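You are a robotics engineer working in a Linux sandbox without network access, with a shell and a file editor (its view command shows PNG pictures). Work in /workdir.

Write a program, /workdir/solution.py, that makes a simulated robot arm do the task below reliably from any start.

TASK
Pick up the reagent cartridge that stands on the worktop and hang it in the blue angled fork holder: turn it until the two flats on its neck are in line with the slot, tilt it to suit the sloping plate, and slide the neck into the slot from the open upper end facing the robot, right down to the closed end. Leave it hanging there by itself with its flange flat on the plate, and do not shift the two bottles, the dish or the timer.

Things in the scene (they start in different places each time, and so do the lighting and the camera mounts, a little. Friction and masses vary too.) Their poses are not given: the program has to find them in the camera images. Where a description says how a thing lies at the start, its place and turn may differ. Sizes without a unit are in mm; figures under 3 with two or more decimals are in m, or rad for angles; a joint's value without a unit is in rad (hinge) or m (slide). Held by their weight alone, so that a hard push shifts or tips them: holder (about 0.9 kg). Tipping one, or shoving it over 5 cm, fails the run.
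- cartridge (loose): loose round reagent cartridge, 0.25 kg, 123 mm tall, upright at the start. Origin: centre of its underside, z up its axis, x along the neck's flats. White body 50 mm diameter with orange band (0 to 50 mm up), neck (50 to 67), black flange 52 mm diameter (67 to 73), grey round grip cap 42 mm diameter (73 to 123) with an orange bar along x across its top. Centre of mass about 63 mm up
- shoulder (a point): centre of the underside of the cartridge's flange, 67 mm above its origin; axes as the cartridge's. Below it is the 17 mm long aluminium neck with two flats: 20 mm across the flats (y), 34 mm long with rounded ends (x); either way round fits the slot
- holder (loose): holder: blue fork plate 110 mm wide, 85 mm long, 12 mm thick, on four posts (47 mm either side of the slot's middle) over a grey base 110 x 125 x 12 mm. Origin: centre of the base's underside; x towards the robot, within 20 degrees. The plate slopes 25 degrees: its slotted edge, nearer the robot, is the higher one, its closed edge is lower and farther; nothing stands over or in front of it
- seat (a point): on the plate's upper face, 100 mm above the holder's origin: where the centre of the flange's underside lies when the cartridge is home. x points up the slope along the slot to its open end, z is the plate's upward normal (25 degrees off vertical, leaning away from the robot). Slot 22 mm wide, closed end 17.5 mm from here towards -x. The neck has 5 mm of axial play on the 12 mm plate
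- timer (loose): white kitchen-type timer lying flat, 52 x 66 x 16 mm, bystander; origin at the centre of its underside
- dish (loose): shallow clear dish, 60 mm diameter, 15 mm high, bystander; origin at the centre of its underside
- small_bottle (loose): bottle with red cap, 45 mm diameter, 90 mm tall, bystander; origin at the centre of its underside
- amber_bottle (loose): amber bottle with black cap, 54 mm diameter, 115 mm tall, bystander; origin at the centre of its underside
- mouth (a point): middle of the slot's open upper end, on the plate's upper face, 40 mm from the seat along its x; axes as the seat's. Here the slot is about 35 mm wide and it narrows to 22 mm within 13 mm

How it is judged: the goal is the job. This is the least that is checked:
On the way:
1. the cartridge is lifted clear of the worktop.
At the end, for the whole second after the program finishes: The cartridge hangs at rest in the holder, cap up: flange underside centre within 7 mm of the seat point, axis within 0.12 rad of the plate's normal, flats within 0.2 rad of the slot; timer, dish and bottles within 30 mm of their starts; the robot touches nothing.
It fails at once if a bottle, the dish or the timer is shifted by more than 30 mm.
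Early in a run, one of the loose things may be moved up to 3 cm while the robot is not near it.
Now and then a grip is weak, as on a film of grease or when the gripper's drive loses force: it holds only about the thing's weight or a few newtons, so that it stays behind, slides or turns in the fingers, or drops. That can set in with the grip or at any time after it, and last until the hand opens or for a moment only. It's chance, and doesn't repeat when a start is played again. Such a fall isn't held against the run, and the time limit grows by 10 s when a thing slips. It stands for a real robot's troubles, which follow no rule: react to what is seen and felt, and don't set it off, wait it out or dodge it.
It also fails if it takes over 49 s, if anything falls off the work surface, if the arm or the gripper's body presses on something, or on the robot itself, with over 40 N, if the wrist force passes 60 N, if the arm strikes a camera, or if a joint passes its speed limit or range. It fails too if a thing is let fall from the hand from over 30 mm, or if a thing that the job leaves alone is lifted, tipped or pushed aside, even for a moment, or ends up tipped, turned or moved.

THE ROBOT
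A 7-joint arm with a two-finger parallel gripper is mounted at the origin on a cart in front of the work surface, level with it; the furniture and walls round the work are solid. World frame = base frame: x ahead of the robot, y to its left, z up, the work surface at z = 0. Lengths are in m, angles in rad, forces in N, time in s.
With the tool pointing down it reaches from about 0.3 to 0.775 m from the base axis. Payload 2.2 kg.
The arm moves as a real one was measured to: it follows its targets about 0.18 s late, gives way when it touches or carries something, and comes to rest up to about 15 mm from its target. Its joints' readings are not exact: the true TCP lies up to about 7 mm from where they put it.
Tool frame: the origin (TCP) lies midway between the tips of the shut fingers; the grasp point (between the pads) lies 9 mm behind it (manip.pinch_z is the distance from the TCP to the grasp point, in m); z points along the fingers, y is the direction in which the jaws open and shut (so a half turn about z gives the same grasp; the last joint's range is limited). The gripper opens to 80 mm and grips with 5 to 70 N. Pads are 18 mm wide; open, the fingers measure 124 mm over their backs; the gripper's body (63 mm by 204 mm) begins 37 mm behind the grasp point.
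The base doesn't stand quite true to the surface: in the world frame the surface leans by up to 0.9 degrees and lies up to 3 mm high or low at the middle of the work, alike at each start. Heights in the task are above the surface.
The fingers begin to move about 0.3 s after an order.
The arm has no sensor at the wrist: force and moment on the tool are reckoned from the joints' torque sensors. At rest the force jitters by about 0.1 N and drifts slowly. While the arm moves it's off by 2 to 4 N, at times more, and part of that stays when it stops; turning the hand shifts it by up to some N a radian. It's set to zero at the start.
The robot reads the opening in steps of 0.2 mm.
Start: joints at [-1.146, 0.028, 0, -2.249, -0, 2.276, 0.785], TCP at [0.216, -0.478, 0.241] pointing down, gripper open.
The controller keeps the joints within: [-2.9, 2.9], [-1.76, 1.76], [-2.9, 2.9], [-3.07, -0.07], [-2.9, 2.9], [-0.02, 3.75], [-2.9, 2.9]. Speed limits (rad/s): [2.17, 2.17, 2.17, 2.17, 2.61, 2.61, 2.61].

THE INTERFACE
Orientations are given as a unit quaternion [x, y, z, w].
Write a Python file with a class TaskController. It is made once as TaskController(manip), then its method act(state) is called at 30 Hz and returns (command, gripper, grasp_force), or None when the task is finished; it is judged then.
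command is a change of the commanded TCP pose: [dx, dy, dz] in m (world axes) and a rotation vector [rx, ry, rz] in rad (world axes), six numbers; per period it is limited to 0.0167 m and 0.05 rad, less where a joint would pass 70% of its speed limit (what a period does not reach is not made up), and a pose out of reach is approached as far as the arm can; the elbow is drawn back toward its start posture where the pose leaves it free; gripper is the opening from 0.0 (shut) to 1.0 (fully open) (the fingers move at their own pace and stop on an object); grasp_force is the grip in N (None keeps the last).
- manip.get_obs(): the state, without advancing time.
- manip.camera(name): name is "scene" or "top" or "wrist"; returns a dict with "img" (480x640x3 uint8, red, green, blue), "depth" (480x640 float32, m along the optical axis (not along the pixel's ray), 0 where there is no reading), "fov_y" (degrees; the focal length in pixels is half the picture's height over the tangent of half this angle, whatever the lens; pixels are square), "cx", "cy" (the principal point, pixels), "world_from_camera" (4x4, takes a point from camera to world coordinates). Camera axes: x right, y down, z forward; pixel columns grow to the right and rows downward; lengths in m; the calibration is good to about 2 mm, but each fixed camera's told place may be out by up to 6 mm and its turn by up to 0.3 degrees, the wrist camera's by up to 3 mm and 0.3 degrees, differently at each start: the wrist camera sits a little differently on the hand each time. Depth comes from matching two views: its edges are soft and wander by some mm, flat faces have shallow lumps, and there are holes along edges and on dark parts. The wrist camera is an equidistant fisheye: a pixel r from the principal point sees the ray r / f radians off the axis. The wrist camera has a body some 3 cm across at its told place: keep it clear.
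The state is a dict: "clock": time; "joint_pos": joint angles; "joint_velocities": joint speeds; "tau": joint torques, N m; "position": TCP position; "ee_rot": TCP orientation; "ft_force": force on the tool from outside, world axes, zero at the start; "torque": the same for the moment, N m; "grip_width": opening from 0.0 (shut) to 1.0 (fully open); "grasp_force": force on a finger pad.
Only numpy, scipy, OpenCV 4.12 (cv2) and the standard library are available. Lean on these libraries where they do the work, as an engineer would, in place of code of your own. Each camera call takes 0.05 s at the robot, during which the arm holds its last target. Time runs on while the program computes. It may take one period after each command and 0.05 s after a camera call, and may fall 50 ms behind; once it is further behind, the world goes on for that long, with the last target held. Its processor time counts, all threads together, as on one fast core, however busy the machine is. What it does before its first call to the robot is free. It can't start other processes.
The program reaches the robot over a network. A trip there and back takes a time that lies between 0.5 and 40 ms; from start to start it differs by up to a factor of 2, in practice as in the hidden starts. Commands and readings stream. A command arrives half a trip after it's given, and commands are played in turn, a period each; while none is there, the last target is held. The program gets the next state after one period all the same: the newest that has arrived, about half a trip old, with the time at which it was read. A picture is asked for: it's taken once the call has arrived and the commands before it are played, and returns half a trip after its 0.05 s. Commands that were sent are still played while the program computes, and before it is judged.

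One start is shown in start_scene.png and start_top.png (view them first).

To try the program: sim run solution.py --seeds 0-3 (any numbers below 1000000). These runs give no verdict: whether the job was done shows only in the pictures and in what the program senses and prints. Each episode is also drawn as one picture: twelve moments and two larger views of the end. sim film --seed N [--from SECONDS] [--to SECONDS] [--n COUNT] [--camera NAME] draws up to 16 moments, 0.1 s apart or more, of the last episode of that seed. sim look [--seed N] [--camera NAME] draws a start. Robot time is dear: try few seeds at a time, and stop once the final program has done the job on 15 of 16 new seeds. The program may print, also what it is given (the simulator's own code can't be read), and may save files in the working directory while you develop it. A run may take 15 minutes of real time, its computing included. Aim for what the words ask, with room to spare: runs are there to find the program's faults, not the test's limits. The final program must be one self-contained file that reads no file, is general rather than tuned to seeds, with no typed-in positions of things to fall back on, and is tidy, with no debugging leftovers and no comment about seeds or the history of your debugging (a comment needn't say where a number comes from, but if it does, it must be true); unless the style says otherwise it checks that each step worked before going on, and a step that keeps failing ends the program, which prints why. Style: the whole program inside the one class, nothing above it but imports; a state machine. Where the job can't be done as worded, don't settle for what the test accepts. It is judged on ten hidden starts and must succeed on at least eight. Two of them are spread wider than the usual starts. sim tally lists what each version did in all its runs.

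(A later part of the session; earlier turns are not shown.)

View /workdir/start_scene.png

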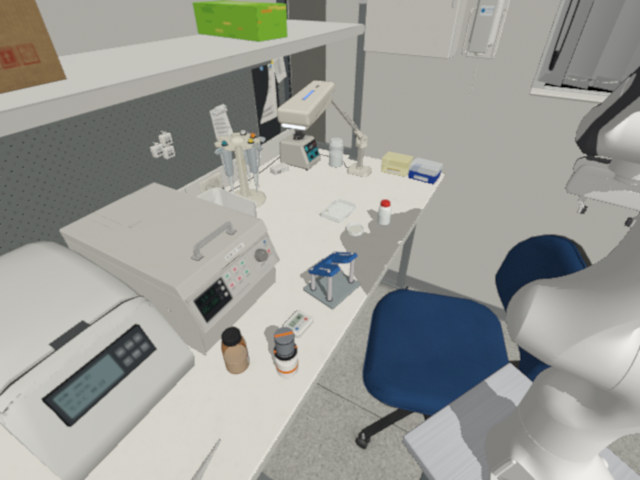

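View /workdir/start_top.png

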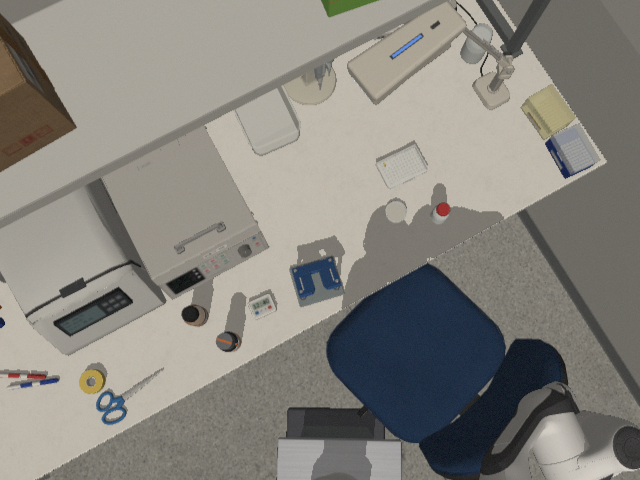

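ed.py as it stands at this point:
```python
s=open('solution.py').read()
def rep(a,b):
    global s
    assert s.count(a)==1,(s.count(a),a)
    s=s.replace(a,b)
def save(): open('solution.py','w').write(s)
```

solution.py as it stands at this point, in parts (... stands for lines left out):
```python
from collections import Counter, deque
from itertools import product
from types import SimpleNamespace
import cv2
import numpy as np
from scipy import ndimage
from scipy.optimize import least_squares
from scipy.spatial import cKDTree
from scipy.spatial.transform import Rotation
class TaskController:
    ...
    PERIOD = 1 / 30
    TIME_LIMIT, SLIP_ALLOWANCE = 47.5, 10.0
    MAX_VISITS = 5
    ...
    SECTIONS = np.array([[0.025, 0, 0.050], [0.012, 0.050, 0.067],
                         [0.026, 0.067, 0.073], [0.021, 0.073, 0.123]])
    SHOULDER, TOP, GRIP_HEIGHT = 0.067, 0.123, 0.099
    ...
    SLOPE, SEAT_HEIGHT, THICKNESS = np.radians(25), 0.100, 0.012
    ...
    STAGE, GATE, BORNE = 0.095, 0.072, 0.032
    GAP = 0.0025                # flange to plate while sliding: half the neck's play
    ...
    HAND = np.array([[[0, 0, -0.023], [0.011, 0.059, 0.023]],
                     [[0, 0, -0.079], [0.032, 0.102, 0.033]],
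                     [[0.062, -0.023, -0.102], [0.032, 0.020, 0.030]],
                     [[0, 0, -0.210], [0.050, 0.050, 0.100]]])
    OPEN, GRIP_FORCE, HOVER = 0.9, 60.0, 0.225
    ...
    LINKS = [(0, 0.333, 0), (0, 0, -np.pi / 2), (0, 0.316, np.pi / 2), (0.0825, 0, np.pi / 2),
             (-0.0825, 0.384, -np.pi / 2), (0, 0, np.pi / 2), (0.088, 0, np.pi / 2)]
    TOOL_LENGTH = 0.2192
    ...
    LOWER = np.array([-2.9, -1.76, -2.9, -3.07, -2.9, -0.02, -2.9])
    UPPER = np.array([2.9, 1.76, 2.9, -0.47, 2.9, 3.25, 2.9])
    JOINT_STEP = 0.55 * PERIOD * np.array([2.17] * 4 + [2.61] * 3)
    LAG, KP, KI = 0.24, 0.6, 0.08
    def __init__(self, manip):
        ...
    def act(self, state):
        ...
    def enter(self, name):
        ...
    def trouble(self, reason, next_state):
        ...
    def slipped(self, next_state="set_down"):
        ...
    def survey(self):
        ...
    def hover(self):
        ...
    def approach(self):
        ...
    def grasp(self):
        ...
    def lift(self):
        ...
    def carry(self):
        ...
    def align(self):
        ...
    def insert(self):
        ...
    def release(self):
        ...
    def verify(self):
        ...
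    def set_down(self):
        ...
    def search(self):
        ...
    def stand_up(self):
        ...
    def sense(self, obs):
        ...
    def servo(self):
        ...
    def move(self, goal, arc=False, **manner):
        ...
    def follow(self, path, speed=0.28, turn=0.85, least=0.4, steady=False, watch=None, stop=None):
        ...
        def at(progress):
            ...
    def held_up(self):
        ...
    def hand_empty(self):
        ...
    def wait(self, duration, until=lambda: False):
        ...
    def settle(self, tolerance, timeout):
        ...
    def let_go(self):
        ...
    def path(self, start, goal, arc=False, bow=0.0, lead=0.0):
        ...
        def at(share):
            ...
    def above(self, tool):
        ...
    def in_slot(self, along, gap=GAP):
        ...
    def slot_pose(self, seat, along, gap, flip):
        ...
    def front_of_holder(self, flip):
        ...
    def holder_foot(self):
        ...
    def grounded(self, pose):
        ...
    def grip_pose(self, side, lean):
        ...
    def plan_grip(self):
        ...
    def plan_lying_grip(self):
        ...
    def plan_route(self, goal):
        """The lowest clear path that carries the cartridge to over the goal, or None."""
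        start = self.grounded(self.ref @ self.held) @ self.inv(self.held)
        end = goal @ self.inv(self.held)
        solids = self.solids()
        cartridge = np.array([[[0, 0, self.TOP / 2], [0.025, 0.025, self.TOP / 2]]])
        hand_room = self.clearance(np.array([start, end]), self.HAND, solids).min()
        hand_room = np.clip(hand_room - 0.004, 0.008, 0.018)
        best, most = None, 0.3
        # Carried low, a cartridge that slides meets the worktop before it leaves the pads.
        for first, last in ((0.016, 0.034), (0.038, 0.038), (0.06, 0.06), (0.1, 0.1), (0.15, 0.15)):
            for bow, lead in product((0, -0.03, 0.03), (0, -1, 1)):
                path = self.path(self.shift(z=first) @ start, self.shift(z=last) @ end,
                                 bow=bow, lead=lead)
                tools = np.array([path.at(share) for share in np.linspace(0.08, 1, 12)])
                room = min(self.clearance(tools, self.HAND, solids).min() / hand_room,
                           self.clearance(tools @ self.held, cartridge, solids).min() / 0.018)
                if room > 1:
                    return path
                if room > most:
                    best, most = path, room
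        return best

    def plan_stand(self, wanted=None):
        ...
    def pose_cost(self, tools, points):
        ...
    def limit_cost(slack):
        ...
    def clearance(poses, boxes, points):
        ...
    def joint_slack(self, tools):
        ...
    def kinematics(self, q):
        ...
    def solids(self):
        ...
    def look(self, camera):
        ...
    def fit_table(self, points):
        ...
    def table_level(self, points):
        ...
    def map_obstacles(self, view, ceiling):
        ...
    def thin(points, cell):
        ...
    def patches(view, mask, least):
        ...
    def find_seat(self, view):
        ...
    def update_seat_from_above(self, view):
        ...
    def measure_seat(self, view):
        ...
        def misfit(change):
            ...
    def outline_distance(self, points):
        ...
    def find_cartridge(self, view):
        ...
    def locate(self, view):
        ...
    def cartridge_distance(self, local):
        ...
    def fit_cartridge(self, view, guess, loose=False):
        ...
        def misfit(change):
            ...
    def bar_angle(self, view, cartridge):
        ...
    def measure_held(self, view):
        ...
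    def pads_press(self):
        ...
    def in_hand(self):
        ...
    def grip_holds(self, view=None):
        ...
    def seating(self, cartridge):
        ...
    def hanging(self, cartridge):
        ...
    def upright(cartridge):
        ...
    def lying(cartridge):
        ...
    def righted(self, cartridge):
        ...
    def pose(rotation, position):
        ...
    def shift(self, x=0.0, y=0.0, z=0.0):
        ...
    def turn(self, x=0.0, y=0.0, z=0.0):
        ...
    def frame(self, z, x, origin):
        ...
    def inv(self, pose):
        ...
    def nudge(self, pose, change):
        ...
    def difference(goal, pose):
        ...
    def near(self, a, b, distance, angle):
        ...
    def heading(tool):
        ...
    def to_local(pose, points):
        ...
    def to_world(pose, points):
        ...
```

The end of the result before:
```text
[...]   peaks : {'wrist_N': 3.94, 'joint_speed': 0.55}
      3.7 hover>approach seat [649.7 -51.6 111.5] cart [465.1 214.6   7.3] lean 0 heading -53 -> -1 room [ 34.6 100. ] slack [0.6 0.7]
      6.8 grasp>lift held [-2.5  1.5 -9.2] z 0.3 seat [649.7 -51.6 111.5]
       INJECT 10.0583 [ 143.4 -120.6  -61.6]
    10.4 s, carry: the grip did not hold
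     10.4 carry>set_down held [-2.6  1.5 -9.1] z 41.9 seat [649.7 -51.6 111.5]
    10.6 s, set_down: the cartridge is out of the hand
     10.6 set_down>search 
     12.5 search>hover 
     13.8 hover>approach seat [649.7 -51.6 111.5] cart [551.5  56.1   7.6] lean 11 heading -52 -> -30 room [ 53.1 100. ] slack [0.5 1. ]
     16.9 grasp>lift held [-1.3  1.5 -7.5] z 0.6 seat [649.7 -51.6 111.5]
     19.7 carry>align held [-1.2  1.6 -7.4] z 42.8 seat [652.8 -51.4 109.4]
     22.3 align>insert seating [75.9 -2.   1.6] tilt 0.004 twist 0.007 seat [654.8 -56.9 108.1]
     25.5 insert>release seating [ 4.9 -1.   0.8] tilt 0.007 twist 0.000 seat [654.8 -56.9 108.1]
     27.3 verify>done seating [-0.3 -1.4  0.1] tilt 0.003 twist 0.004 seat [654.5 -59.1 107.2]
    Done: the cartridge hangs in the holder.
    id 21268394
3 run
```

```bash
cd /workdir; rm data/r*; python3 - <<'E'
from ed import *
rep("[[[0, 0, self.TOP / 2], [0.025, 0.025, self.TOP / 2]]])","[[[0, 0, 0.064], [0.025, 0.025, 0.059]]])")
rep("        cartridge = np.array([[[","        # The box begins 5 mm up the cartridge: heights are known better than places.\n        cartridge = np.array([[[")
save()
E
sed -n '/------ planning/,$p' solution.py; sim run solution.py --seeds 100-107 | sed 's/(forces smoothed.*limit)//' | grep -v "printed:"
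```

```text
    # ------------------------------------------------------------------ planning

    def grip_pose(self, side, lean):
        """The tool in the cartridge's frame: camera towards `side`, hand leaning away from it."""
        return (self.shift(z=self.GRIP_HEIGHT) @ self.turn(z=side) @ self.turn(x=np.pi)
                @ self.turn(y=lean) @ self.shift(z=self.manip.pinch_z))

    def plan_grip(self):
        """Picks the grip that is best for both the pick and the insertion; False if none does."""
        if self.lying(self.cartridge):
            return self.plan_lying_grip()
        hanging = self.hanging(self.cartridge)
        flips = [0.0, np.pi]
        if hanging:
            flips = [0.0 if self.cartridge[:3, 0] @ self.seat[:3, 0] > 0 else np.pi]
        # `aside` is how far the camera ends up from straight over the slot's closed end.
        options = [(flip, aside, lean) for flip in flips
                   for aside in np.radians(np.arange(-90, 91, 15))
                   for lean in np.radians([-11, 0, 11, 22, 30])]
        grips = np.array([self.grip_pose(np.pi - f + a, lean) for f, a, lean in options])
        homes = np.array([self.slot_pose(self.seat, 0, 0, f) for f, _, _ in options]) @ grips
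        picks = self.cartridge @ grips
        entries = self.shift(*self.STAGE * self.seat[:3, 0]) @ homes
        fronts = np.array([self.front_of_holder(f) for f, _, _ in options]) @ grips
        cost = self.pose_cost(homes, self.obstacles) + 0.5 * self.pose_cost(entries, self.obstacles)
        if not hanging:
            cost += self.pose_cost(picks, self.solids())
            cost += 0.5 * self.limit_cost(self.joint_slack(self.shift(z=0.03) @ fronts))
        for i, (_, aside, lean) in enumerate(options):
            first, second = self.heading(picks[i]), self.heading(homes[i])
            cost[i] += (aside ** 2 + 10 * (lean - 0.15) ** 2 + 0.25 * abs(second - first)
                        + 0.25 * abs(first - self.heading(self.ref)))
        best = np.argmin(cost)
        self.plan = SimpleNamespace(grip=grips[best], flip=options[best][0])
        return np.isfinite(cost[best])

    def plan_lying_grip(self):
        """A slanting grip on the cap of a lying cartridge, and the turn it is to stand with."""
        up = np.arctan2(self.cartridge[2, 1], self.cartridge[2, 0])
        grips = np.array([self.grip_pose(up + side, np.radians(lean)) for side, lean in
                          ((0, -50), (0, -65), (0, -80), (np.pi, 65), (np.pi, 80))])
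        grips = self.shift(0.006 * np.cos(up), 0.006 * np.sin(up)) @ grips
        pick_cost = self.pose_cost(self.cartridge @ grips, self.solids()) + [0, 0.5, 1, 1, 1.5]
        spot = self.grounded(self.shift(*(self.cartridge @ self.shift(z=self.GRIP_HEIGHT))[:3, 3]))
        stands = np.array([spot @ self.turn(z=yaw) for yaw in np.arange(12) * np.pi / 6])
        best = np.inf
        for grip, cost in zip(grips, pick_cost):
            if np.isfinite(cost):
                start = self.heading(self.cartridge @ grip)
                total = (cost + self.pose_cost(stands @ grip, self.solids())
                         + [abs(self.heading(tool) - start) for tool in stands @ grip])
                if total.min() < best:
                    best = total.min()
                    self.plan = SimpleNamespace(grip=grip, stand=stands[total.argmin()])
        return np.isfinite(best)

    def plan_route(self, goal):
        """The lowest clear path that carries the cartridge to over the goal, or None."""
        start = self.grounded(self.ref @ self.held) @ self.inv(self.held)
        end = goal @ self.inv(self.held)
        solids = self.solids()
        # The box begins 5 mm up the cartridge: heights are known better than places.
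        cartridge = np.array([[[0, 0, 0.064], [0.025, 0.025, 0.059]]])
        hand_room = self.clearance(np.array([start, end]), self.HAND, solids).min()
        hand_room = np.clip(hand_room - 0.004, 0.008, 0.018)
        best, most = None, 0.3
        # Carried low, a cartridge that slides meets the worktop before it leaves the pads.
        for first, last in ((0.016, 0.034), (0.038, 0.038), (0.06, 0.06), (0.1, 0.1), (0.15, 0.15)):
            for bow, lead in product((0, -0.03, 0.03), (0, -1, 1)):
                path = self.path(self.shift(z=first) @ start, self.shift(z=last) @ end,
                                 bow=bow, lead=lead)
                tools = np.array([path.at(share) for share in np.linspace(0.08, 1, 12)])
                room = min(self.clearance(tools, self.HAND, solids).min() / hand_room,
                           self.clearance(tools @ self.held, cartridge, solids).min() / 0.018)
                if room > 1:
                    return path
                if room > most:
                    best, most = path, room
        return best

    def plan_stand(self, wanted=None):
        """The nearest upright pose on bare worktop that the hand has room for, or None."""
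        wanted = self.grounded(self.righted(self.cartridge) if wanted is None else wanted)
        if self.upright(self.cartridge) and self.cartridge[2, 3] - wanted[2, 3] < 0.012:
            return wanted
        cell, span = 0.006, 40
        corner = wanted[:2, 3] - span * cell
        bare, solids = np.zeros((2 * span + 1,) * 2, bool), self.solids()
        for points, value in ((self.bare, True), (solids, False)):
            cells = np.round((points[:, :2] - corner) / cell).astype(int)
            bare[tuple(cells[((cells >= 0) & (cells <= 2 * span)).all(1)].T)] = value
            if value:
                bare = ndimage.binary_closing(bare, iterations=2)
        spots = corner + cell * np.argwhere(ndimage.distance_transform_edt(bare) * cell > 0.036)
        distance = np.linalg.norm(spots - wanted[:2, 3], axis=1)
        order = np.argsort(distance)[:400]
        order = np.r_[order[:10], order[10::10]]
        if not len(order):
            return None
        stands = np.array([self.pose(wanted[:3, :3], [*spot, self.table_level(spot)])
                           for spot in spots[order]])
        cost = self.pose_cost(stands @ self.inv(self.held), solids) + 40 * distance[order]
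        return stands[cost.argmin()] if np.isfinite(cost.min()) else None

    def pose_cost(self, tools, points):
        """Grows as tool poses near obstacles or joint limits; infinite where they cannot be had."""
        room, slack = self.clearance(tools, self.HAND, points), self.joint_slack(tools)
        cost = 8 * np.clip(1 - room / 0.03, 0, None) ** 2 + self.limit_cost(slack)
        return np.where((room > 0.002) & (slack > 0.08), cost, np.inf)

    @staticmethod
    def limit_cost(slack):
        return 6 * np.clip(1 - slack / 0.55, 0, 1.5) ** 2

    @staticmethod
    def clearance(poses, boxes, points):
        """For each pose, the distance from boxes fixed in its frame to the nearest point."""
        room = np.full(len(poses), 0.1)
        places = poses[:, :3, 3]
        points = points[((points > places.min(0) - [0.22, 0.22, 0.06])
                         & (points < places.max(0) + [0.22, 0.22, 0.35])).all(1)]
        if len(points):
            local = (poses[:, :3, :3].transpose(0, 2, 1).astype(np.float32)
                     @ (points.T[None] - places[:, :, None]).astype(np.float32))
            for centre, half in boxes.astype(np.float32):
                out = np.maximum(np.abs(local - centre[:, None]) - half[:, None], 0)
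                room = np.minimum(room, np.sqrt((out * out).sum(1).min(1)))
        return room

    def joint_slack(self, tools):
        """For each tool pose, how far the joints stay from their limits; -1 if out of reach."""
        bearing = np.arctan2(tools[:, 1, 3], tools[:, 0, 3])
        q = np.tile([0, 0.4, 0, -1.9, 0, 2.3, 0.0], (len(tools), 1))
        q[:, 0], q[:, 6] = bearing, np.pi / 4 + bearing - [self.heading(tool) for tool in tools]
        weight = np.array([1, 1, 0.15, 1, 1, 1, 1])
        for _ in range(12):
            tip, jacobian = self.kinematics(q)
            twist = Rotation.from_matrix(tools[:, :3, :3] @ tip[:, :3, :3].transpose(0, 2, 1))
            error = np.c_[(tools - tip)[:, :3, 3], twist.as_rotvec()]
            weighted = (jacobian * weight).transpose(0, 2, 1)
            step = weighted @ np.linalg.solve(jacobian @ weighted + 1e-4 * np.eye(6),
                                              error[..., None])
            q += np.clip(step[..., 0], -0.4, 0.4)
        slack = np.minimum(q - self.LOWER, self.UPPER - q).min(1)
        return np.where(np.linalg.norm(error, axis=1) < 0.004, slack, -1)

    def kinematics(self, q):
        """Tool poses and Jacobians for rows of joint angles."""
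        joints = np.tile(np.eye(4), q.shape + (1, 1))
        joints[..., 0, 0] = joints[..., 1, 1] = np.cos(q)
        joints[..., 1, 0], joints[..., 0, 1] = np.sin(q), -np.sin(q)
        frames = self.links @ joints
        for i in range(1, 7):
            frames[:, i] = frames[:, i - 1] @ frames[:, i]
        tip = frames[:, -1] @ (self.shift(z=self.TOOL_LENGTH) @ self.turn(z=-np.pi / 4))
        axes = frames[..., :3, 2]
        arms = np.cross(axes, tip[:, None, :3, 3] - frames[..., :3, 3])
        return tip, np.concatenate([arms, axes], 2).transpose(0, 2, 1)

    def solids(self):
        """The mapped obstacles together with the holder where it was last seen."""
        x, y = (g.ravel() for g in np.meshgrid(np.linspace(-1, 1, 9), np.linspace(-1, 1, 11)))
        plate = self.to_world(self.seat, np.c_[0.0425 * x - 0.0025, 0.055 * y, 0 * x])
        base = self.to_world(self.holder_foot(), np.c_[0.0625 * x, 0.055 * y, 0 * x + 0.012])
        return np.vstack([self.obstacles, plate, plate - [0, 0, 0.045], base])

    # ------------------------------------------------------------------ perception

    def look(self, camera):
        """Takes a picture; returns its points in the world, their heights and colour masks."""
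        shot = self.manip.camera(camera)
        self.sense(self.manip.get_obs())
        if camera not in self.rays:
            rows, columns = np.indices(shot["depth"].shape)
            focal = len(rows) / 2 / np.tan(np.radians(shot["fov_y"]) / 2)
            flat = np.dstack([columns - shot["cx"], rows - shot["cy"]]) / focal
            if camera == "wrist":
                angle = np.maximum(np.linalg.norm(flat, axis=2, keepdims=True), 1e-9)
                flat *= np.tan(angle) / angle
            self.rays[camera] = np.dstack([flat, np.ones(rows.shape)]).astype(np.float32)
        eye, depth = shot["world_from_camera"], shot["depth"]
        rays = cv2.transform(self.rays[camera], eye[:3, :3])
        points = cv2.transform(self.rays[camera] * depth[..., None], eye[:3])
        square = np.ones((3, 3), np.uint8)
        jump = cv2.dilate(depth, square) - cv2.erode(np.where(depth > 0, depth, 9), square)
        solid = (depth > 0) & (jump < 0.03 * depth + 0.001)
        table = self.fit_table(points[::6, ::6][solid[::6, ::6]])
        if camera == "wrist":
            self.table = table
        height = cv2.transform(points, np.array([[-table[0], -table[1], 1, -table[2]]]))
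        hsv = cv2.cvtColor(shot["img"], cv2.COLOR_RGB2HSV)
        return SimpleNamespace(
            tool=eye @ self.inv(self.tool_from_eye) if camera == "wrist" else self.tool,
            stride=3 if camera == "wrist" else 1, eye=eye[:3, 3], rays=rays, points=points,
            depth=depth, solid=solid, table=table, height=height,
            brightness=hsv[..., 2], blue=cv2.inRange(hsv, (98, 65, 15), (125, 255, 255)) > 0,
            orange=cv2.inRange(hsv, (4, 90, 35), (27, 255, 255)) > 0)

    def fit_table(self, points):
        """The worktop's plane as this view has it; the last one if too little of it shows."""
        points = points[(points[:, 0] > 0.25) & (np.hypot(*points[:, :2].T) < 0.9)]
        design, plane = np.c_[points[:, :2], np.ones(len(points))], self.table
        for band in (0.025, 0.01, 0.005):
            near = np.abs(design @ plane - points[:, 2]) < band
            if near.sum() < 400:
                return self.table
            plane = np.linalg.lstsq(design[near], points[near, 2], rcond=None)[0]
        return plane

    def table_level(self, points):
        return points[..., 0] * self.table[0] + points[..., 1] * self.table[1] + self.table[2]

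    def map_obstacles(self, view, ceiling):
        """Adds what stands on the worktop, other than cartridge and holder, to the map."""
        height = cv2.medianBlur(view.height, 5)
        overhead = ((height > ceiling) & (view.depth > 0)).view(np.uint8)
        keep = view.solid & (cv2.dilate(overhead, np.ones((7, 7), np.uint8)) == 0)
        keep = (keep & (height > -0.008))[::view.stride, ::view.stride]
        points, height = (a[::view.stride, ::view.stride][keep] for a in (view.points, height))
        bare, points = points[height < 0.007][::2], self.thin(points[height > 0.011], 0.005)
        foot = np.abs(self.to_local(self.holder_foot(), points))
        holder = (foot < [0.075, 0.07, 0.15]).all(1)
        in_tool = self.to_local(view.tool, points)[:, None]
        hand = (np.abs(in_tool - self.HAND[:, 0]) < self.HAND[:, 1] + 0.009).all(2).any(1)
        cartridge = self.cartridge_distance(self.to_local(self.cartridge, points)) < 0.02
        raised = points[~(holder | hand | cartridge)]
        company = cKDTree(raised).query_ball_point(raised, 0.013, return_length=True)
        footprint = np.mgrid[-5:6, -5:6, 0:1].reshape(3, -1).T * 0.006
        footprint += self.grounded(self.cartridge)[:3, 3]
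        self.obstacles = self.thin(np.vstack([self.obstacles, raised[company > 3]]), 0.009)
        self.bare = self.thin(np.vstack([self.bare, bare, footprint]), 0.005)

    @staticmethod
    def thin(points, cell):
        keys = np.floor(points / cell).astype(np.int64) @ [1 << 24, 1 << 12, 1]
        return points[np.unique(keys, return_index=True)[1]]

    @staticmethod
    def patches(view, mask, least):
        """The mask's connected patches within reach, largest first, as pixel indices."""
        radius = np.hypot(view.points[..., 0], view.points[..., 1])
        mask = mask & (radius > 0.27) & (radius < 0.88)
        joined = cv2.dilate(mask.view(np.uint8), np.ones((3, 3), np.uint8))
        pixels = np.nonzero(mask)
        labels = cv2.connectedComponents(joined)[1][pixels]
        sizes = np.bincount(labels)
        return [tuple(axis[labels == label] for axis in pixels)
                for label in np.argsort(-sizes)[:12] if sizes[label] >= least]

    def find_seat(self, view):
        """The seat's pose from a view of the whole plate, or None."""
        mask = view.blue & view.solid & (view.height > 0.07) & (view.height < 0.135)
        for patch in self.patches(view, mask, 200):
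            points = view.points[patch]
            centre, size, angle = cv2.minAreaRect(points[:, :2] * 1000)
            if not (65 < min(size) < 92 and 98 < max(size) < 124):
                continue
            yaw = np.radians(angle + (90 if size[0] > size[1] else 0))
< truncated lines 259-269 >
...ot None and not self.near(seat, self.seat_from_above, 0.012, 0.12):
            self.seat = self.seat_from_above = seat

    def measure_seat(self, view):
        """Fits the plate's face and outline to a wrist view; False if they do not fit."""
        close = np.zeros_like(view.blue)
        pixels = np.nonzero(view.blue)
        local = self.to_local(self.seat, view.points[pixels])
        close[pixels] = (np.abs(local) < [0.095, 0.105, 0.035]).all(1) | (view.depth[pixels] == 0)
        close = cv2.morphologyEx(close.view(np.uint8), cv2.MORPH_CLOSE, np.ones((3, 3), np.uint8))
        face = view.points[(cv2.erode(close, np.ones((7, 7), np.uint8)) > 0) & view.solid]
        if len(face) < 1500:
            return False
        face = face[::len(face) // 400]
        # An edge is the plate's own where the depth falls away and nothing stands in front.
        contours = cv2.findContours(close, cv2.RETR_EXTERNAL, cv2.CHAIN_APPROX_NONE)[0]
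        contours = [c for c in contours if cv2.contourArea(c) > 800] or contours
        cv2.drawContours(close, contours, -1, 1, cv2.FILLED)
        columns, rows = np.vstack(contours)[:, 0].T
        front = np.where(view.solid & (close == 0), view.depth, 9)
        front = cv2.erode(front, np.ones((13, 13), np.uint8))[rows, columns]
        behind = cv2.dilate(view.depth, np.ones((9, 9), np.uint8))[rows, columns]
        rays, normal = view.rays[rows, columns], self.seat[:3, 2]
        reach = (face.mean(0) - view.eye) @ normal / (rays @ normal)
        inside = (rows > 3) & (rows < len(close) - 4) & (columns > 3) & (columns < len(close.T) - 4)
        rays = rays[inside & (front > reach - 0.006) & (behind > reach + 0.012)]
        if len(rays) < 150:
            return False
        rays = rays[::max(len(rays) // 250, 1)]

        def misfit(change):
            seat, inset = self.seat @ self.nudge(np.eye(4), change[:6]), change[6]
            eye, sight = self.to_local(seat, view.eye), rays @ seat[:3, :3]
            hits = [eye[:2] + sight[:, :2] * (level - eye[2]) / sight[:, 2:]
                    for level in (0, -self.THICKNESS)]
            edge = self.outline_distance(np.vstack(hits)).reshape(2, -1).min(0) + inset
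            priors = np.r_[0.02 * change[3:5], 2 * inset]
            return 1000 * np.r_[self.to_local(seat, face)[:, 2], edge, priors]

        change = np.zeros(7)        # the pose's change, and how far the colour ends inside the edge
        for scale, loss in ((5.0, "soft_l1"), (0.7, "cauchy")):
            fit = least_squares(misfit, change, loss=loss, f_scale=scale, max_nfev=12, ftol=1e-3,
                                x_scale=[0.001] * 3 + [0.02] * 3 + [0.001])
            change = fit.x
        good = np.abs(fit.fun) < 1.5
        if good[:len(face)].mean() < 0.6 or good[len(face):].mean() < 0.6:
            return False
        self.seat = self.seat @ self.nudge(np.eye(4), change[:6])
        return True

    def outline_distance(self, points):
        """Signed distance from the plate's outline, negative inside."""
        x, y = points[:, 0], np.abs(points[:, 1])
        flare = ((x - 0.027) * 0.0065 - (y - 0.011) * 0.013) / np.hypot(0.0065, 0.013)
        slot = np.minimum(x + 0.0175, np.maximum(0.011 - y, flare))
        return np.maximum.reduce([x - 0.040, -0.045 - x, y - 0.055, slot])

    def find_cartridge(self, view):
        """The cartridge's rough pose, standing, leaning, hanging or lying, or None."""
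        bars = view.orange & (view.depth > 0) & (view.height > 0.103) & (view.height < 0.18)
        for patch in self.patches(view, bars, 10):
            points = view.points[patch]
            centre, height = np.median(points, 0), np.median(view.height[patch])
            # The bar lies on a flat lid that has nothing else round it at its height.
            level = view.points[view.solid & ~view.blue & (np.abs(view.height - height) < 0.009)]
            radius = np.linalg.norm(level - centre, axis=1)
            cap, lid = level[radius < 0.03], level[radius < 0.016]
            bar = np.linalg.svd(points - centre, full_matrices=False)[2][0]
            if (np.ptp(points @ bar) < 0.02 or len(cap) < 1.5 * len(points) or len(lid) < 10
                    or np.sum((radius > 0.033) & (radius < 0.048)) > 0.3 * len(cap)):
                continue
            axis = np.linalg.svd(lid - lid.mean(0), full_matrices=False)[2][2]
            axis = np.sign(axis[2]) * axis if abs(axis[2]) < np.cos(0.25) else [0, 0, 1]
            return self.frame(axis, bar, centre) @ self.shift(z=-self.TOP)
        lying = view.solid & ~view.blue & (view.height > 0.03) & (view.height < 0.07)
        for patch in self.patches(view, lying, 200):
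            points = view.points[patch]
            centre, size, angle = cv2.minAreaRect(points[:, :2] * 1000)
            if not (30 < min(size) < 62 and 105 < max(size) < 140 and view.orange[patch].any()):
                continue
            yaw = np.radians(angle + (0 if size[0] > size[1] else 90))
            axis, centre = np.array([np.cos(yaw), np.sin(yaw), 0]), np.array(centre) / 1000
            ahead = (points[:, :2] - centre) @ axis[:2] > 0
            if view.brightness[patch][ahead].mean() > view.brightness[patch][~ahead].mean():
                axis = -axis
            middle = [*centre, self.table_level(centre) + 0.026]
            return self.frame(axis, [0, 0, 1], middle) @ self.shift(z=-self.TOP / 2)
        return None

    def locate(self, view):
        found = self.find_cartridge(view)
        return None if found is None else self.fit_cartridge(view, found)

    def cartridge_distance(self, local):
        """Signed distance of points in the cartridge's frame from its surface."""
        radius, distance = np.hypot(local[..., 0], local[..., 1]), np.inf
        for outer, bottom, top in self.SECTIONS:
            a, b = radius - outer, np.maximum(bottom - local[..., 2], local[..., 2] - top)
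            outside = np.hypot(np.maximum(a, 0), np.maximum(b, 0))
            distance = np.minimum(distance, outside + np.minimum(np.maximum(a, b), 0))
        return distance

    def fit_cartridge(self, view, guess, loose=False):
        """Fits the cartridge to a wrist view, or None. loose: it may have slid or swung."""
        points = view.points[::3, ::3][(view.solid & ~view.blue & (view.height > 0.012))[::3, ::3]]
        x, y, z = self.to_local(view.tool, points).T
        jaw = 0.04 * self.obs["grip_width"] - 0.005
        hand = (z < -0.041) | ((np.abs(x) < 0.017) & (np.abs(y) > jaw) & (z < 0.005))
        points = points[~hand]
        points = points[self.cartridge_distance(self.to_local(guess, points))
                        < (0.025 if loose else 0.012)]
        if len(points) < 120:
            return None
        points = points[::max(len(points) // 500, 1)]
        if loose:
            pivot = view.tool @ self.shift(z=-self.manip.pinch_z)
            swings = [pivot @ self.turn(y=angle) @ self.inv(pivot) @ guess
                      for angle in np.radians([0, -8, 8, -16, 16, -24, 24])]
            slides = np.outer(np.r_[0:33:4] / 1000, [0, 0, 1])
            local = np.array([self.to_local(swing, points[::2]) for swing in swings])
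            misses = np.abs(self.cartridge_distance(local[:, None] + slides[:, None]))
            score = np.minimum(misses, 0.004).mean(2)
            swing, slide = np.unravel_index(score.argmin(), score.shape)
            guess = swings[swing] @ self.shift(*-slides[slide])
        cap = guess @ self.shift(z=self.GRIP_HEIGHT)
        local = self.to_local(cap, points)

        def misfit(change):
            moved = self.to_local(self.nudge(np.eye(4), np.r_[change, 0]), local)
            return 1000 * self.cartridge_distance(moved + [0, 0, self.GRIP_HEIGHT])

        change = np.zeros(5)
        for scale, loss in ((2.0, "soft_l1"), (0.6, "cauchy")):
            fit = least_squares(misfit, change, loss=loss, f_scale=scale, max_nfev=8, ftol=1e-3,
                                x_scale=[0.001, 0.001, 0.001, 0.03, 0.03])
            change = fit.x
        if np.mean(np.abs(fit.fun) < 1.5) < 0.6:
            return None
        found = cap @ self.nudge(np.eye(4), np.r_[change, 0]) @ self.shift(z=-self.GRIP_HEIGHT)
        return found @ self.turn(z=self.bar_angle(view, found))

    def bar_angle(self, view, cartridge):
        """The orange bar's turn from the pose's x axis; 0 if too little of it shows."""
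        eye = self.to_local(cartridge, view.eye)
        sight = view.rays[view.orange] @ cartridge[:3, :3]
        sight = sight[sight[:, 2] < -0.1]
        hits = eye[:2] + sight[:, :2] * (self.TOP - eye[2]) / sight[:, 2:]
        hits = hits[np.linalg.norm(hits, axis=1) < 0.02]
        if eye[2] < self.TOP + 0.02 or len(hits) < 60:
            return 0.0
        dx, dy = cv2.fitLine(hits.astype(np.float32) * 1000, cv2.DIST_HUBER, 0, 0.01, 0.001)[:2, 0]
        return np.arctan(dy / dx) if np.ptp(hits @ [dx, dy]) > 0.022 else 0.0

    def measure_held(self, view):
        """Measures how the cartridge sits in the hand; False if its cap is not between the pads."""
        found = self.fit_cartridge(view, view.tool @ self.held, loose=True)
        self.last_watch = self.obs["clock"]
        if found is None:
            return False
        pinch = self.to_local(found, (view.tool @ self.shift(z=-self.manip.pinch_z))[:3, 3])
        if np.hypot(*pinch[:2]) > 0.016 or pinch[2] > self.TOP + 0.006:
            return False
        self.cartridge, self.held = found, self.inv(view.tool) @ found
        return True

    def pads_press(self):
        return (0.035 < 0.08 * self.obs["grip_width"] < 0.047
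                and self.obs["grasp_force"] > 0.3 * self.GRIP_FORCE)

    def in_hand(self):
        """Whether the hand still has the cartridge, however badly."""
        if self.measure_held(self.look("wrist")):
            return True
        self.cartridge = self.tool @ self.held
        return self.pads_press()

    def grip_holds(self, view=None):
        """Whether the pads press on the cap and the cartridge still sits as it was gripped."""
        if not (self.pads_press() and self.measure_held(view or self.look("wrist"))):
            return False
        cap = self.shift(z=self.GRIP_HEIGHT)
        now, first = self.held @ cap, self.first_held @ cap
        return (now[:3, 2] @ first[:3, 2] > np.cos(0.09)
                and np.linalg.norm((now - first)[:3, 3]) < 0.004)

    def seating(self, cartridge):
        """The shoulder's place in the seat's frame, the axis's tilt and the flats' twist."""
        local = self.inv(self.seat) @ cartridge @ self.shift(z=self.SHOULDER)
        return (local[:3, 3], np.arccos(min(local[2, 2], 1)),
                np.arctan2(abs(local[1, 0]), abs(local[0, 0])))

    def hanging(self, cartridge):
        offset, tilt, _ = self.seating(cartridge)
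        return (np.abs(offset) < [0.05, 0.015, 0.015]).all() and tilt < 0.4

    @staticmethod
    def upright(cartridge):
        return cartridge[2, 2] > np.cos(0.1)

    @staticmethod
    def lying(cartridge):
        return cartridge[2, 2] < 0.5

    def righted(self, cartridge):
        """The pose turned upright about its underside's centre."""
        righting = Rotation.align_vectors([[0, 0, 1]], [cartridge[:3, 2]])[0].as_matrix()
        return self.pose(righting @ cartridge[:3, :3], cartridge[:3, 3])

    # ------------------------------------------------------------------ geometry

    @staticmethod
    def pose(rotation, position):
        pose = np.eye(4)
        pose[:3, :3], pose[:3, 3] = rotation, position
        return pose

    def shift(self, x=0.0, y=0.0, z=0.0):
        return self.pose(np.eye(3), [x, y, z])

    def turn(self, x=0.0, y=0.0, z=0.0):
        """The pose for a rotation vector."""
        return self.pose(cv2.Rodrigues(np.array([x, y, z], float))[0], 0)

    def frame(self, z, x, origin):
        y = np.cross(z, x)
        y /= np.linalg.norm(y)
        return self.pose(np.c_[np.cross(y, z), y, z], origin)

    def inv(self, pose):
        return self.pose(pose[:3, :3].T, -pose[:3, 3] @ pose[:3, :3])

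    def nudge(self, pose, change):
        return self.pose(self.turn(*change[3:])[:3, :3] @ pose[:3, :3], pose[:3, 3] + change[:3])

    @staticmethod
    def difference(goal, pose):
        """The shift and rotation vector that take the pose to the goal."""
        turn = Rotation.from_matrix(goal[:3, :3] @ pose[:3, :3].T)
        return np.r_[(goal - pose)[:3, 3], turn.as_rotvec()]

    def near(self, a, b, distance, angle):
        gap = self.difference(a, b)
        return np.linalg.norm(gap[:3]) < distance and np.linalg.norm(gap[3:]) < angle

    @staticmethod
    def heading(tool):
        """The tool's turn about the vertical, unwrapped about the middle of the last joint."""
        yaw = np.arctan2(tool[1, 0] + tool[0, 1], tool[0, 0] - tool[1, 1])
        middle = np.arctan2(tool[1, 3], tool[0, 3]) + np.pi / 4
        return middle + (yaw - middle + np.pi) % (2 * np.pi) - np.pi

    @staticmethod
    def to_local(pose, points):
        return (points - pose[:3, 3]) @ pose[:3, :3]

    @staticmethod
    def to_world(pose, points):
        return points @ pose[:3, :3].T + pose[:3, 3]
seed 100: ran (21.09 s, 0.34 s of it while the program computed)
  peaks : {'wrist_N': 2.83, 'joint_speed': 0.38}
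    Done: the cartridge hangs in the holder.
seed 101: ran (24.02 s, 0.33 s of it while the program computed)
  peaks : {'wrist_N': 3.18, 'joint_speed': 0.41}
    Done: the cartridge hangs in the holder.
seed 102: ran (21.41 s, 0.33 s of it while the program computed)
  peaks : {'wrist_N': 2.56, 'joint_speed': 0.4}
    Done: the cartridge hangs in the holder.
seed 103: ran (19.57 s, 0.32 s of it while the program computed)
  peaks : {'wrist_N': 2.94, 'joint_speed': 0.39}
    Done: the cartridge hangs in the holder.
seed 104: ran (22.03 s, 0.35 s of it while the program computed)
  peaks : {'wrist_N': 3.56, 'joint_speed': 0.39}
    Done: the cartridge hangs in the holder.
seed 105: ran (21.35 s, 0.4 s of it while the program computed)
  peaks : {'wrist_N': 2.99, 'joint_speed': 0.48}
    Done: the cartridge hangs in the holder.
seed 106: ran (25.48 s, 0.42 s of it while the program computed)
  peaks : {'wrist_N': 2.54, 'joint_speed': 0.48}
    8.2 s, lift: the grip did not hold
    Done: the cartridge hangs in the holder.
seed 107: ran (20.97 s, 0.31 s of it while the program computed)
  peaks : {'wrist_N': 2.72, 'joint_speed': 0.4}
    Done: the cartridge hangs in the holder.
seed 100 drawn, picture: /workdir/pics/film_58_100.png
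seed 101 drawn, picture: /workdir/pics/film_58_101.png
seed 102 drawn, picture: /workdir/pics/film_58_102.png
seed 103 drawn, picture: /workdir/pics/film_58_103.png
seed 104 drawn, picture: /workdir/pics/film_58_104.png
seed 105 drawn, picture: /workdir/pics/film_58_105.png
seed 106 drawn, picture: /workdir/pics/film_58_106.png
seed 107 drawn, picture: /workdir/pics/film_58_107.png
8 run
```

```bash
cd /workdir; sim run solution.py --seeds 108-115 | sed 's/(forces smoothed.*limit)//' | grep -v "printed:\|drawn"; python3 - <<'E'
import cv2,glob,numpy as np
for k,rg in enumerate((range(100,108),range(108,116))):
    t=[]
    for s in rg:
        im=cv2.imread(sorted(glob.glob('pics/film_*_%d.png'%s))[-1])
        a=cv2.resize(im[70:200,60:230],None,fx=1.75,fy=1.75);b=cv2.resize(im[520:650,960:1130],None,fx=1.75,fy=1.75)
        w=cv2.resize(im[760:1040,140:520],(300,a.shape[0]));r=np.hstack([a,b,w]);cv2.putText(r,str(s),(5,22),0,.7,(0,0,255),2);t.append(r)
    cv2.imwrite('m%d.png'%k,np.vstack([np.hstack(t[i:i+2]) for i in range(0,8,2)]))
E
sim tally | tail -8
```

View /workdir/m0.png

View /workdir/m1.png

```text
seed 108: ran (19.14 s, 0.26 s of it while the program computed)
  peaks : {'wrist_N': 3.58, 'joint_speed': 0.42}
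    Done: the cartridge hangs in the holder.
seed 109: ran (25.57 s, 0.35 s of it while the program computed)
  peaks : {'wrist_N': 3.78, 'joint_speed': 0.4}
    Done: the cartridge hangs in the holder.
seed 110: ran (22.09 s, 0.27 s of it while the program computed)
  peaks : {'wrist_N': 3.54, 'joint_speed': 0.42}
    Done: the cartridge hangs in the holder.
seed 111: ran (23.11 s, 0.27 s of it while the program computed)
  peaks : {'wrist_N': 3.09, 'joint_speed': 0.41}
    Done: the cartridge hangs in the holder.
seed 112: ran (19.64 s, 0.21 s of it while the program computed)
  peaks : {'wrist_N': 3.89, 'joint_speed': 0.35}
    Done: the cartridge hangs in the holder.
seed 113: ran (36.17 s, 0.41 s of it while the program computed)
  peaks : {'wrist_N': 3.71, 'joint_speed': 0.48}
    17.0 s, align: the grip did not hold
    Done: the cartridge hangs in the holder.
seed 114: ran (20.74 s, 0.4 s of it while the program computed)
  peaks : {'wrist_N': 3.15, 'joint_speed': 0.26}
    Done: the cartridge hangs in the holder.
seed 115: ran (19.72 s, 0.34 s of it while the program computed)
  peaks : {'wrist_N': 2.84, 'joint_speed': 0.42}
    Done: the cartridge hangs in the holder.
8 run
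version 14, dbg.py: 8 runs, on seeds 20-27; peak wrist force 7 N, highest fall 0 mm, largest shift of a thing to be left alone 0 mm
version 15, d1.py: 1 runs, on seeds 10; peak wrist force 4 N, highest fall 0 mm, largest shift of a thing to be left alone 0 mm
version 16, d1.py: 1 runs, on seeds 21; peak wrist force 3 N, highest fall 0 mm, largest shift of a thing to be left alone 0 mm
version 17, dbg.py: 1 runs, on seeds 11; peak wrist force 4 N, highest fall 51 mm, largest shift of a thing to be left alone 0 mm
version 18, dbg.py: 1 runs, on seeds 22; peak wrist force 3 N, highest fall 435 mm, largest shift of a thing to be left alone 1 mm
version 19, dbg.py: 3 runs, on seeds 21-23; peak wrist force 4 N, highest fall 558 mm, largest shift of a thing to be left alone 0 mm
version 20, dbg.py: 3 runs, on seeds 21-23; peak wrist force 5 N, highest fall 30 mm, largest shift of a thing to be left alone 0 mm
version 21, solution.py as it stands: 16 runs, on seeds 100-115; peak wrist force 4 N, highest fall 0 mm, largest shift of a thing to be left alone 0 mm
```

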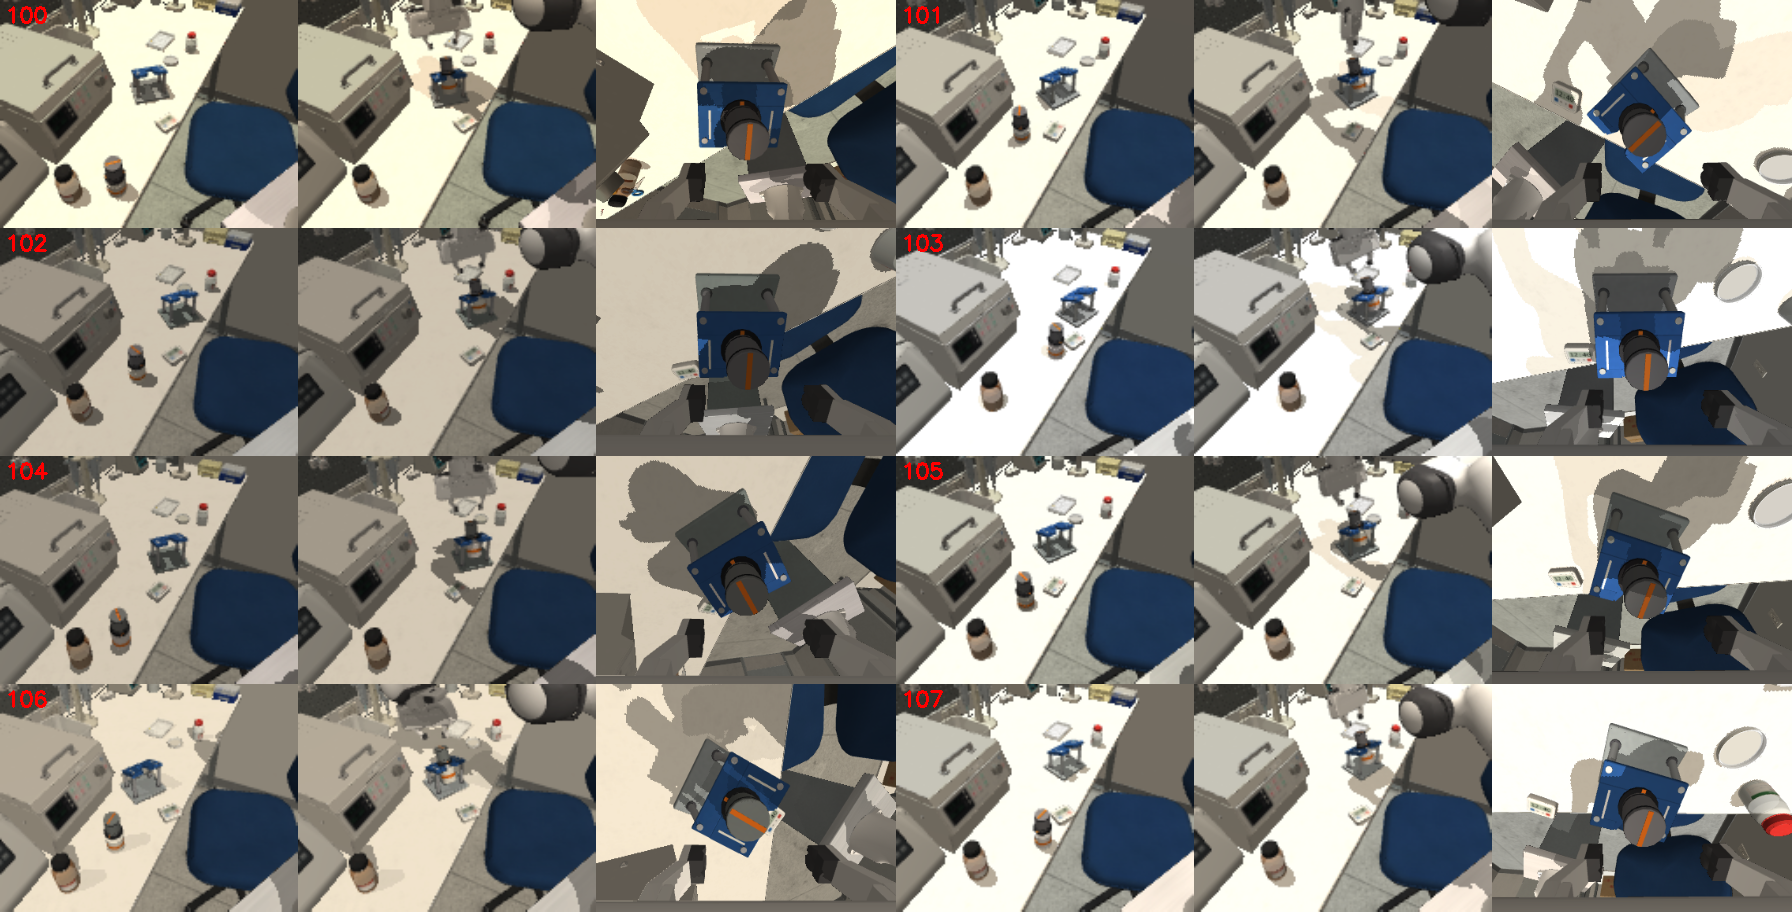

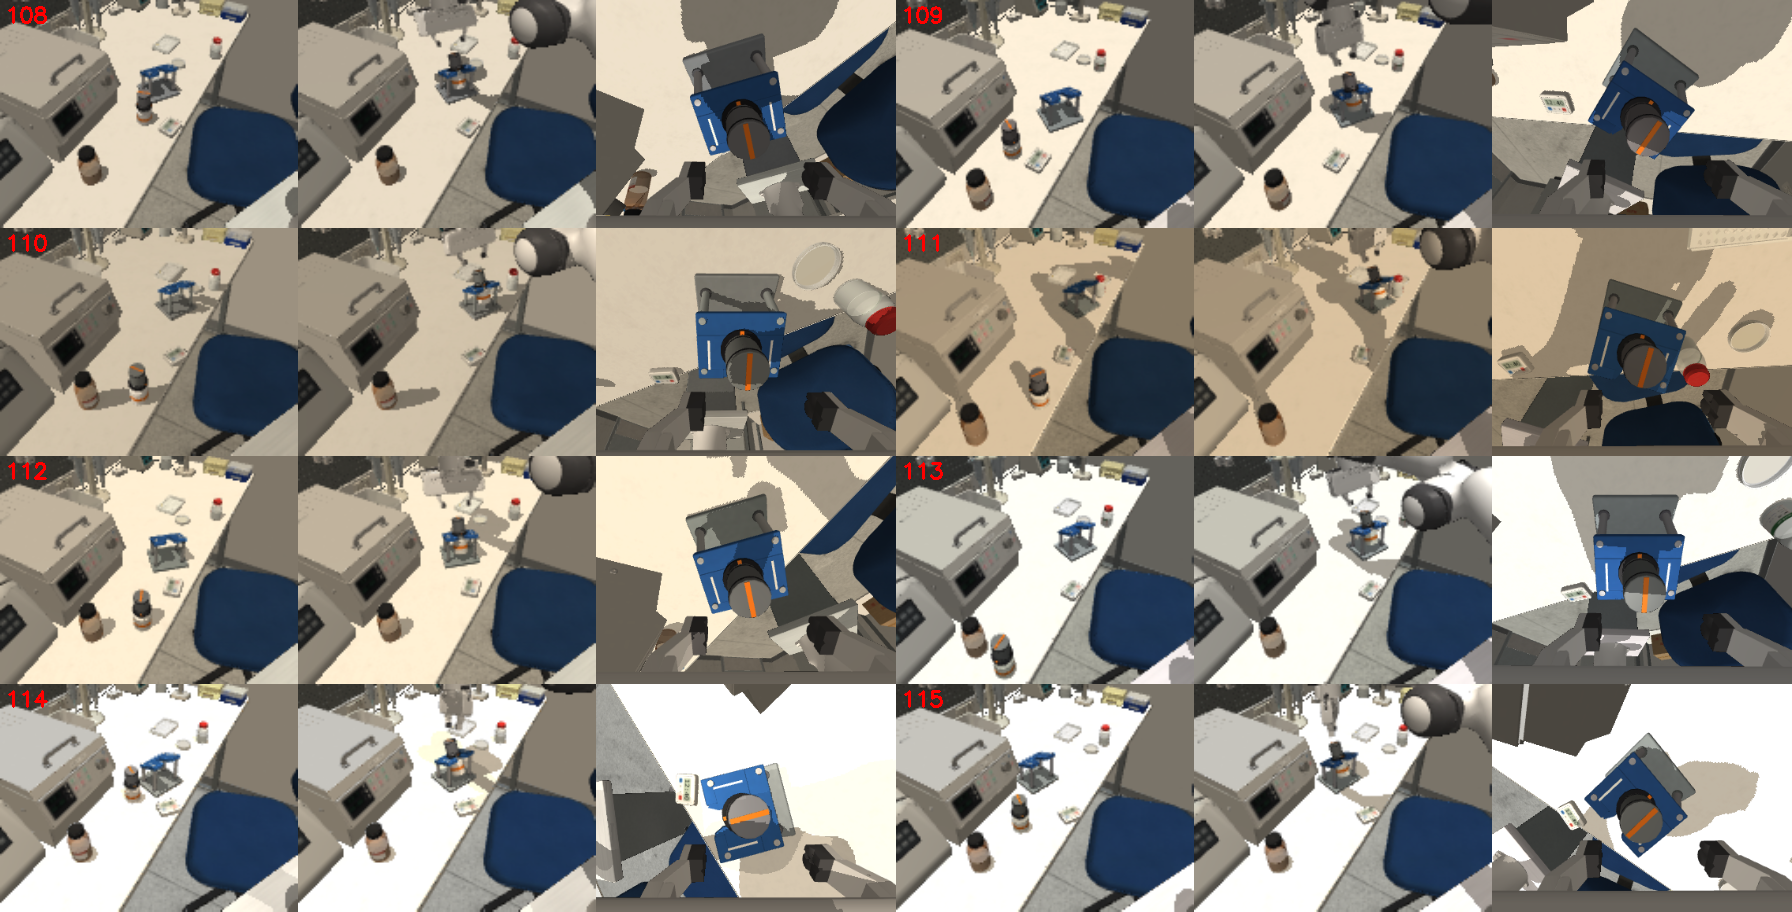

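```bash
cd /workdir; sim tally; grep -n -i "seed\|debug\|pickle\|open(" solution.py; awk 'length>100' solution.py; wc -l solution.py
```

```text
versions 1-9: 27 runs
version 10, dbg.py: 1 runs, on seeds 9; peak wrist force 4 N, highest fall 150 mm, largest shift of a thing to be left alone 0 mm
version 11, dbg.py: 1 runs, on seeds 9; peak wrist force 4 N, highest fall 23 mm, largest shift of a thing to be left alone 0 mm
version 12, dbg.py: 2 runs, on seeds 6,9; peak wrist force 8 N, highest fall 47 mm, largest shift of a thing to be left alone 0 mm
version 13, dbg.py: 1 runs, on seeds 9; peak wrist force 5 N, highest fall 24 mm, largest shift of a thing to be left alone 0 mm
version 14, dbg.py: 8 runs, on seeds 20-27; peak wrist force 7 N, highest fall 0 mm, largest shift of a thing to be left alone 0 mm
version 15, d1.py: 1 runs, on seeds 10; peak wrist force 4 N, highest fall 0 mm, largest shift of a thing to be left alone 0 mm
version 16, d1.py: 1 runs, on seeds 21; peak wrist force 3 N, highest fall 0 mm, largest shift of a thing to be left alone 0 mm
version 17, dbg.py: 1 runs, on seeds 11; peak wrist force 4 N, highest fall 51 mm, largest shift of a thing to be left alone 0 mm
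version 18, dbg.py: 1 runs, on seeds 22; peak wrist force 3 N, highest fall 435 mm, largest shift of a thing to be left alone 1 mm
version 19, dbg.py: 3 runs, on seeds 21-23; peak wrist force 4 N, highest fall 558 mm, largest shift of a thing to be left alone 0 mm
version 20, dbg.py: 3 runs, on seeds 21-23; peak wrist force 5 N, highest fall 30 mm, largest shift of a thing to be left alone 0 mm
version 21, solution.py as it stands: 16 runs, on seeds 100-115; peak wrist force 4 N, highest fall 0 mm, largest shift of a thing to be left alone 0 mm
1003 solution.py
```

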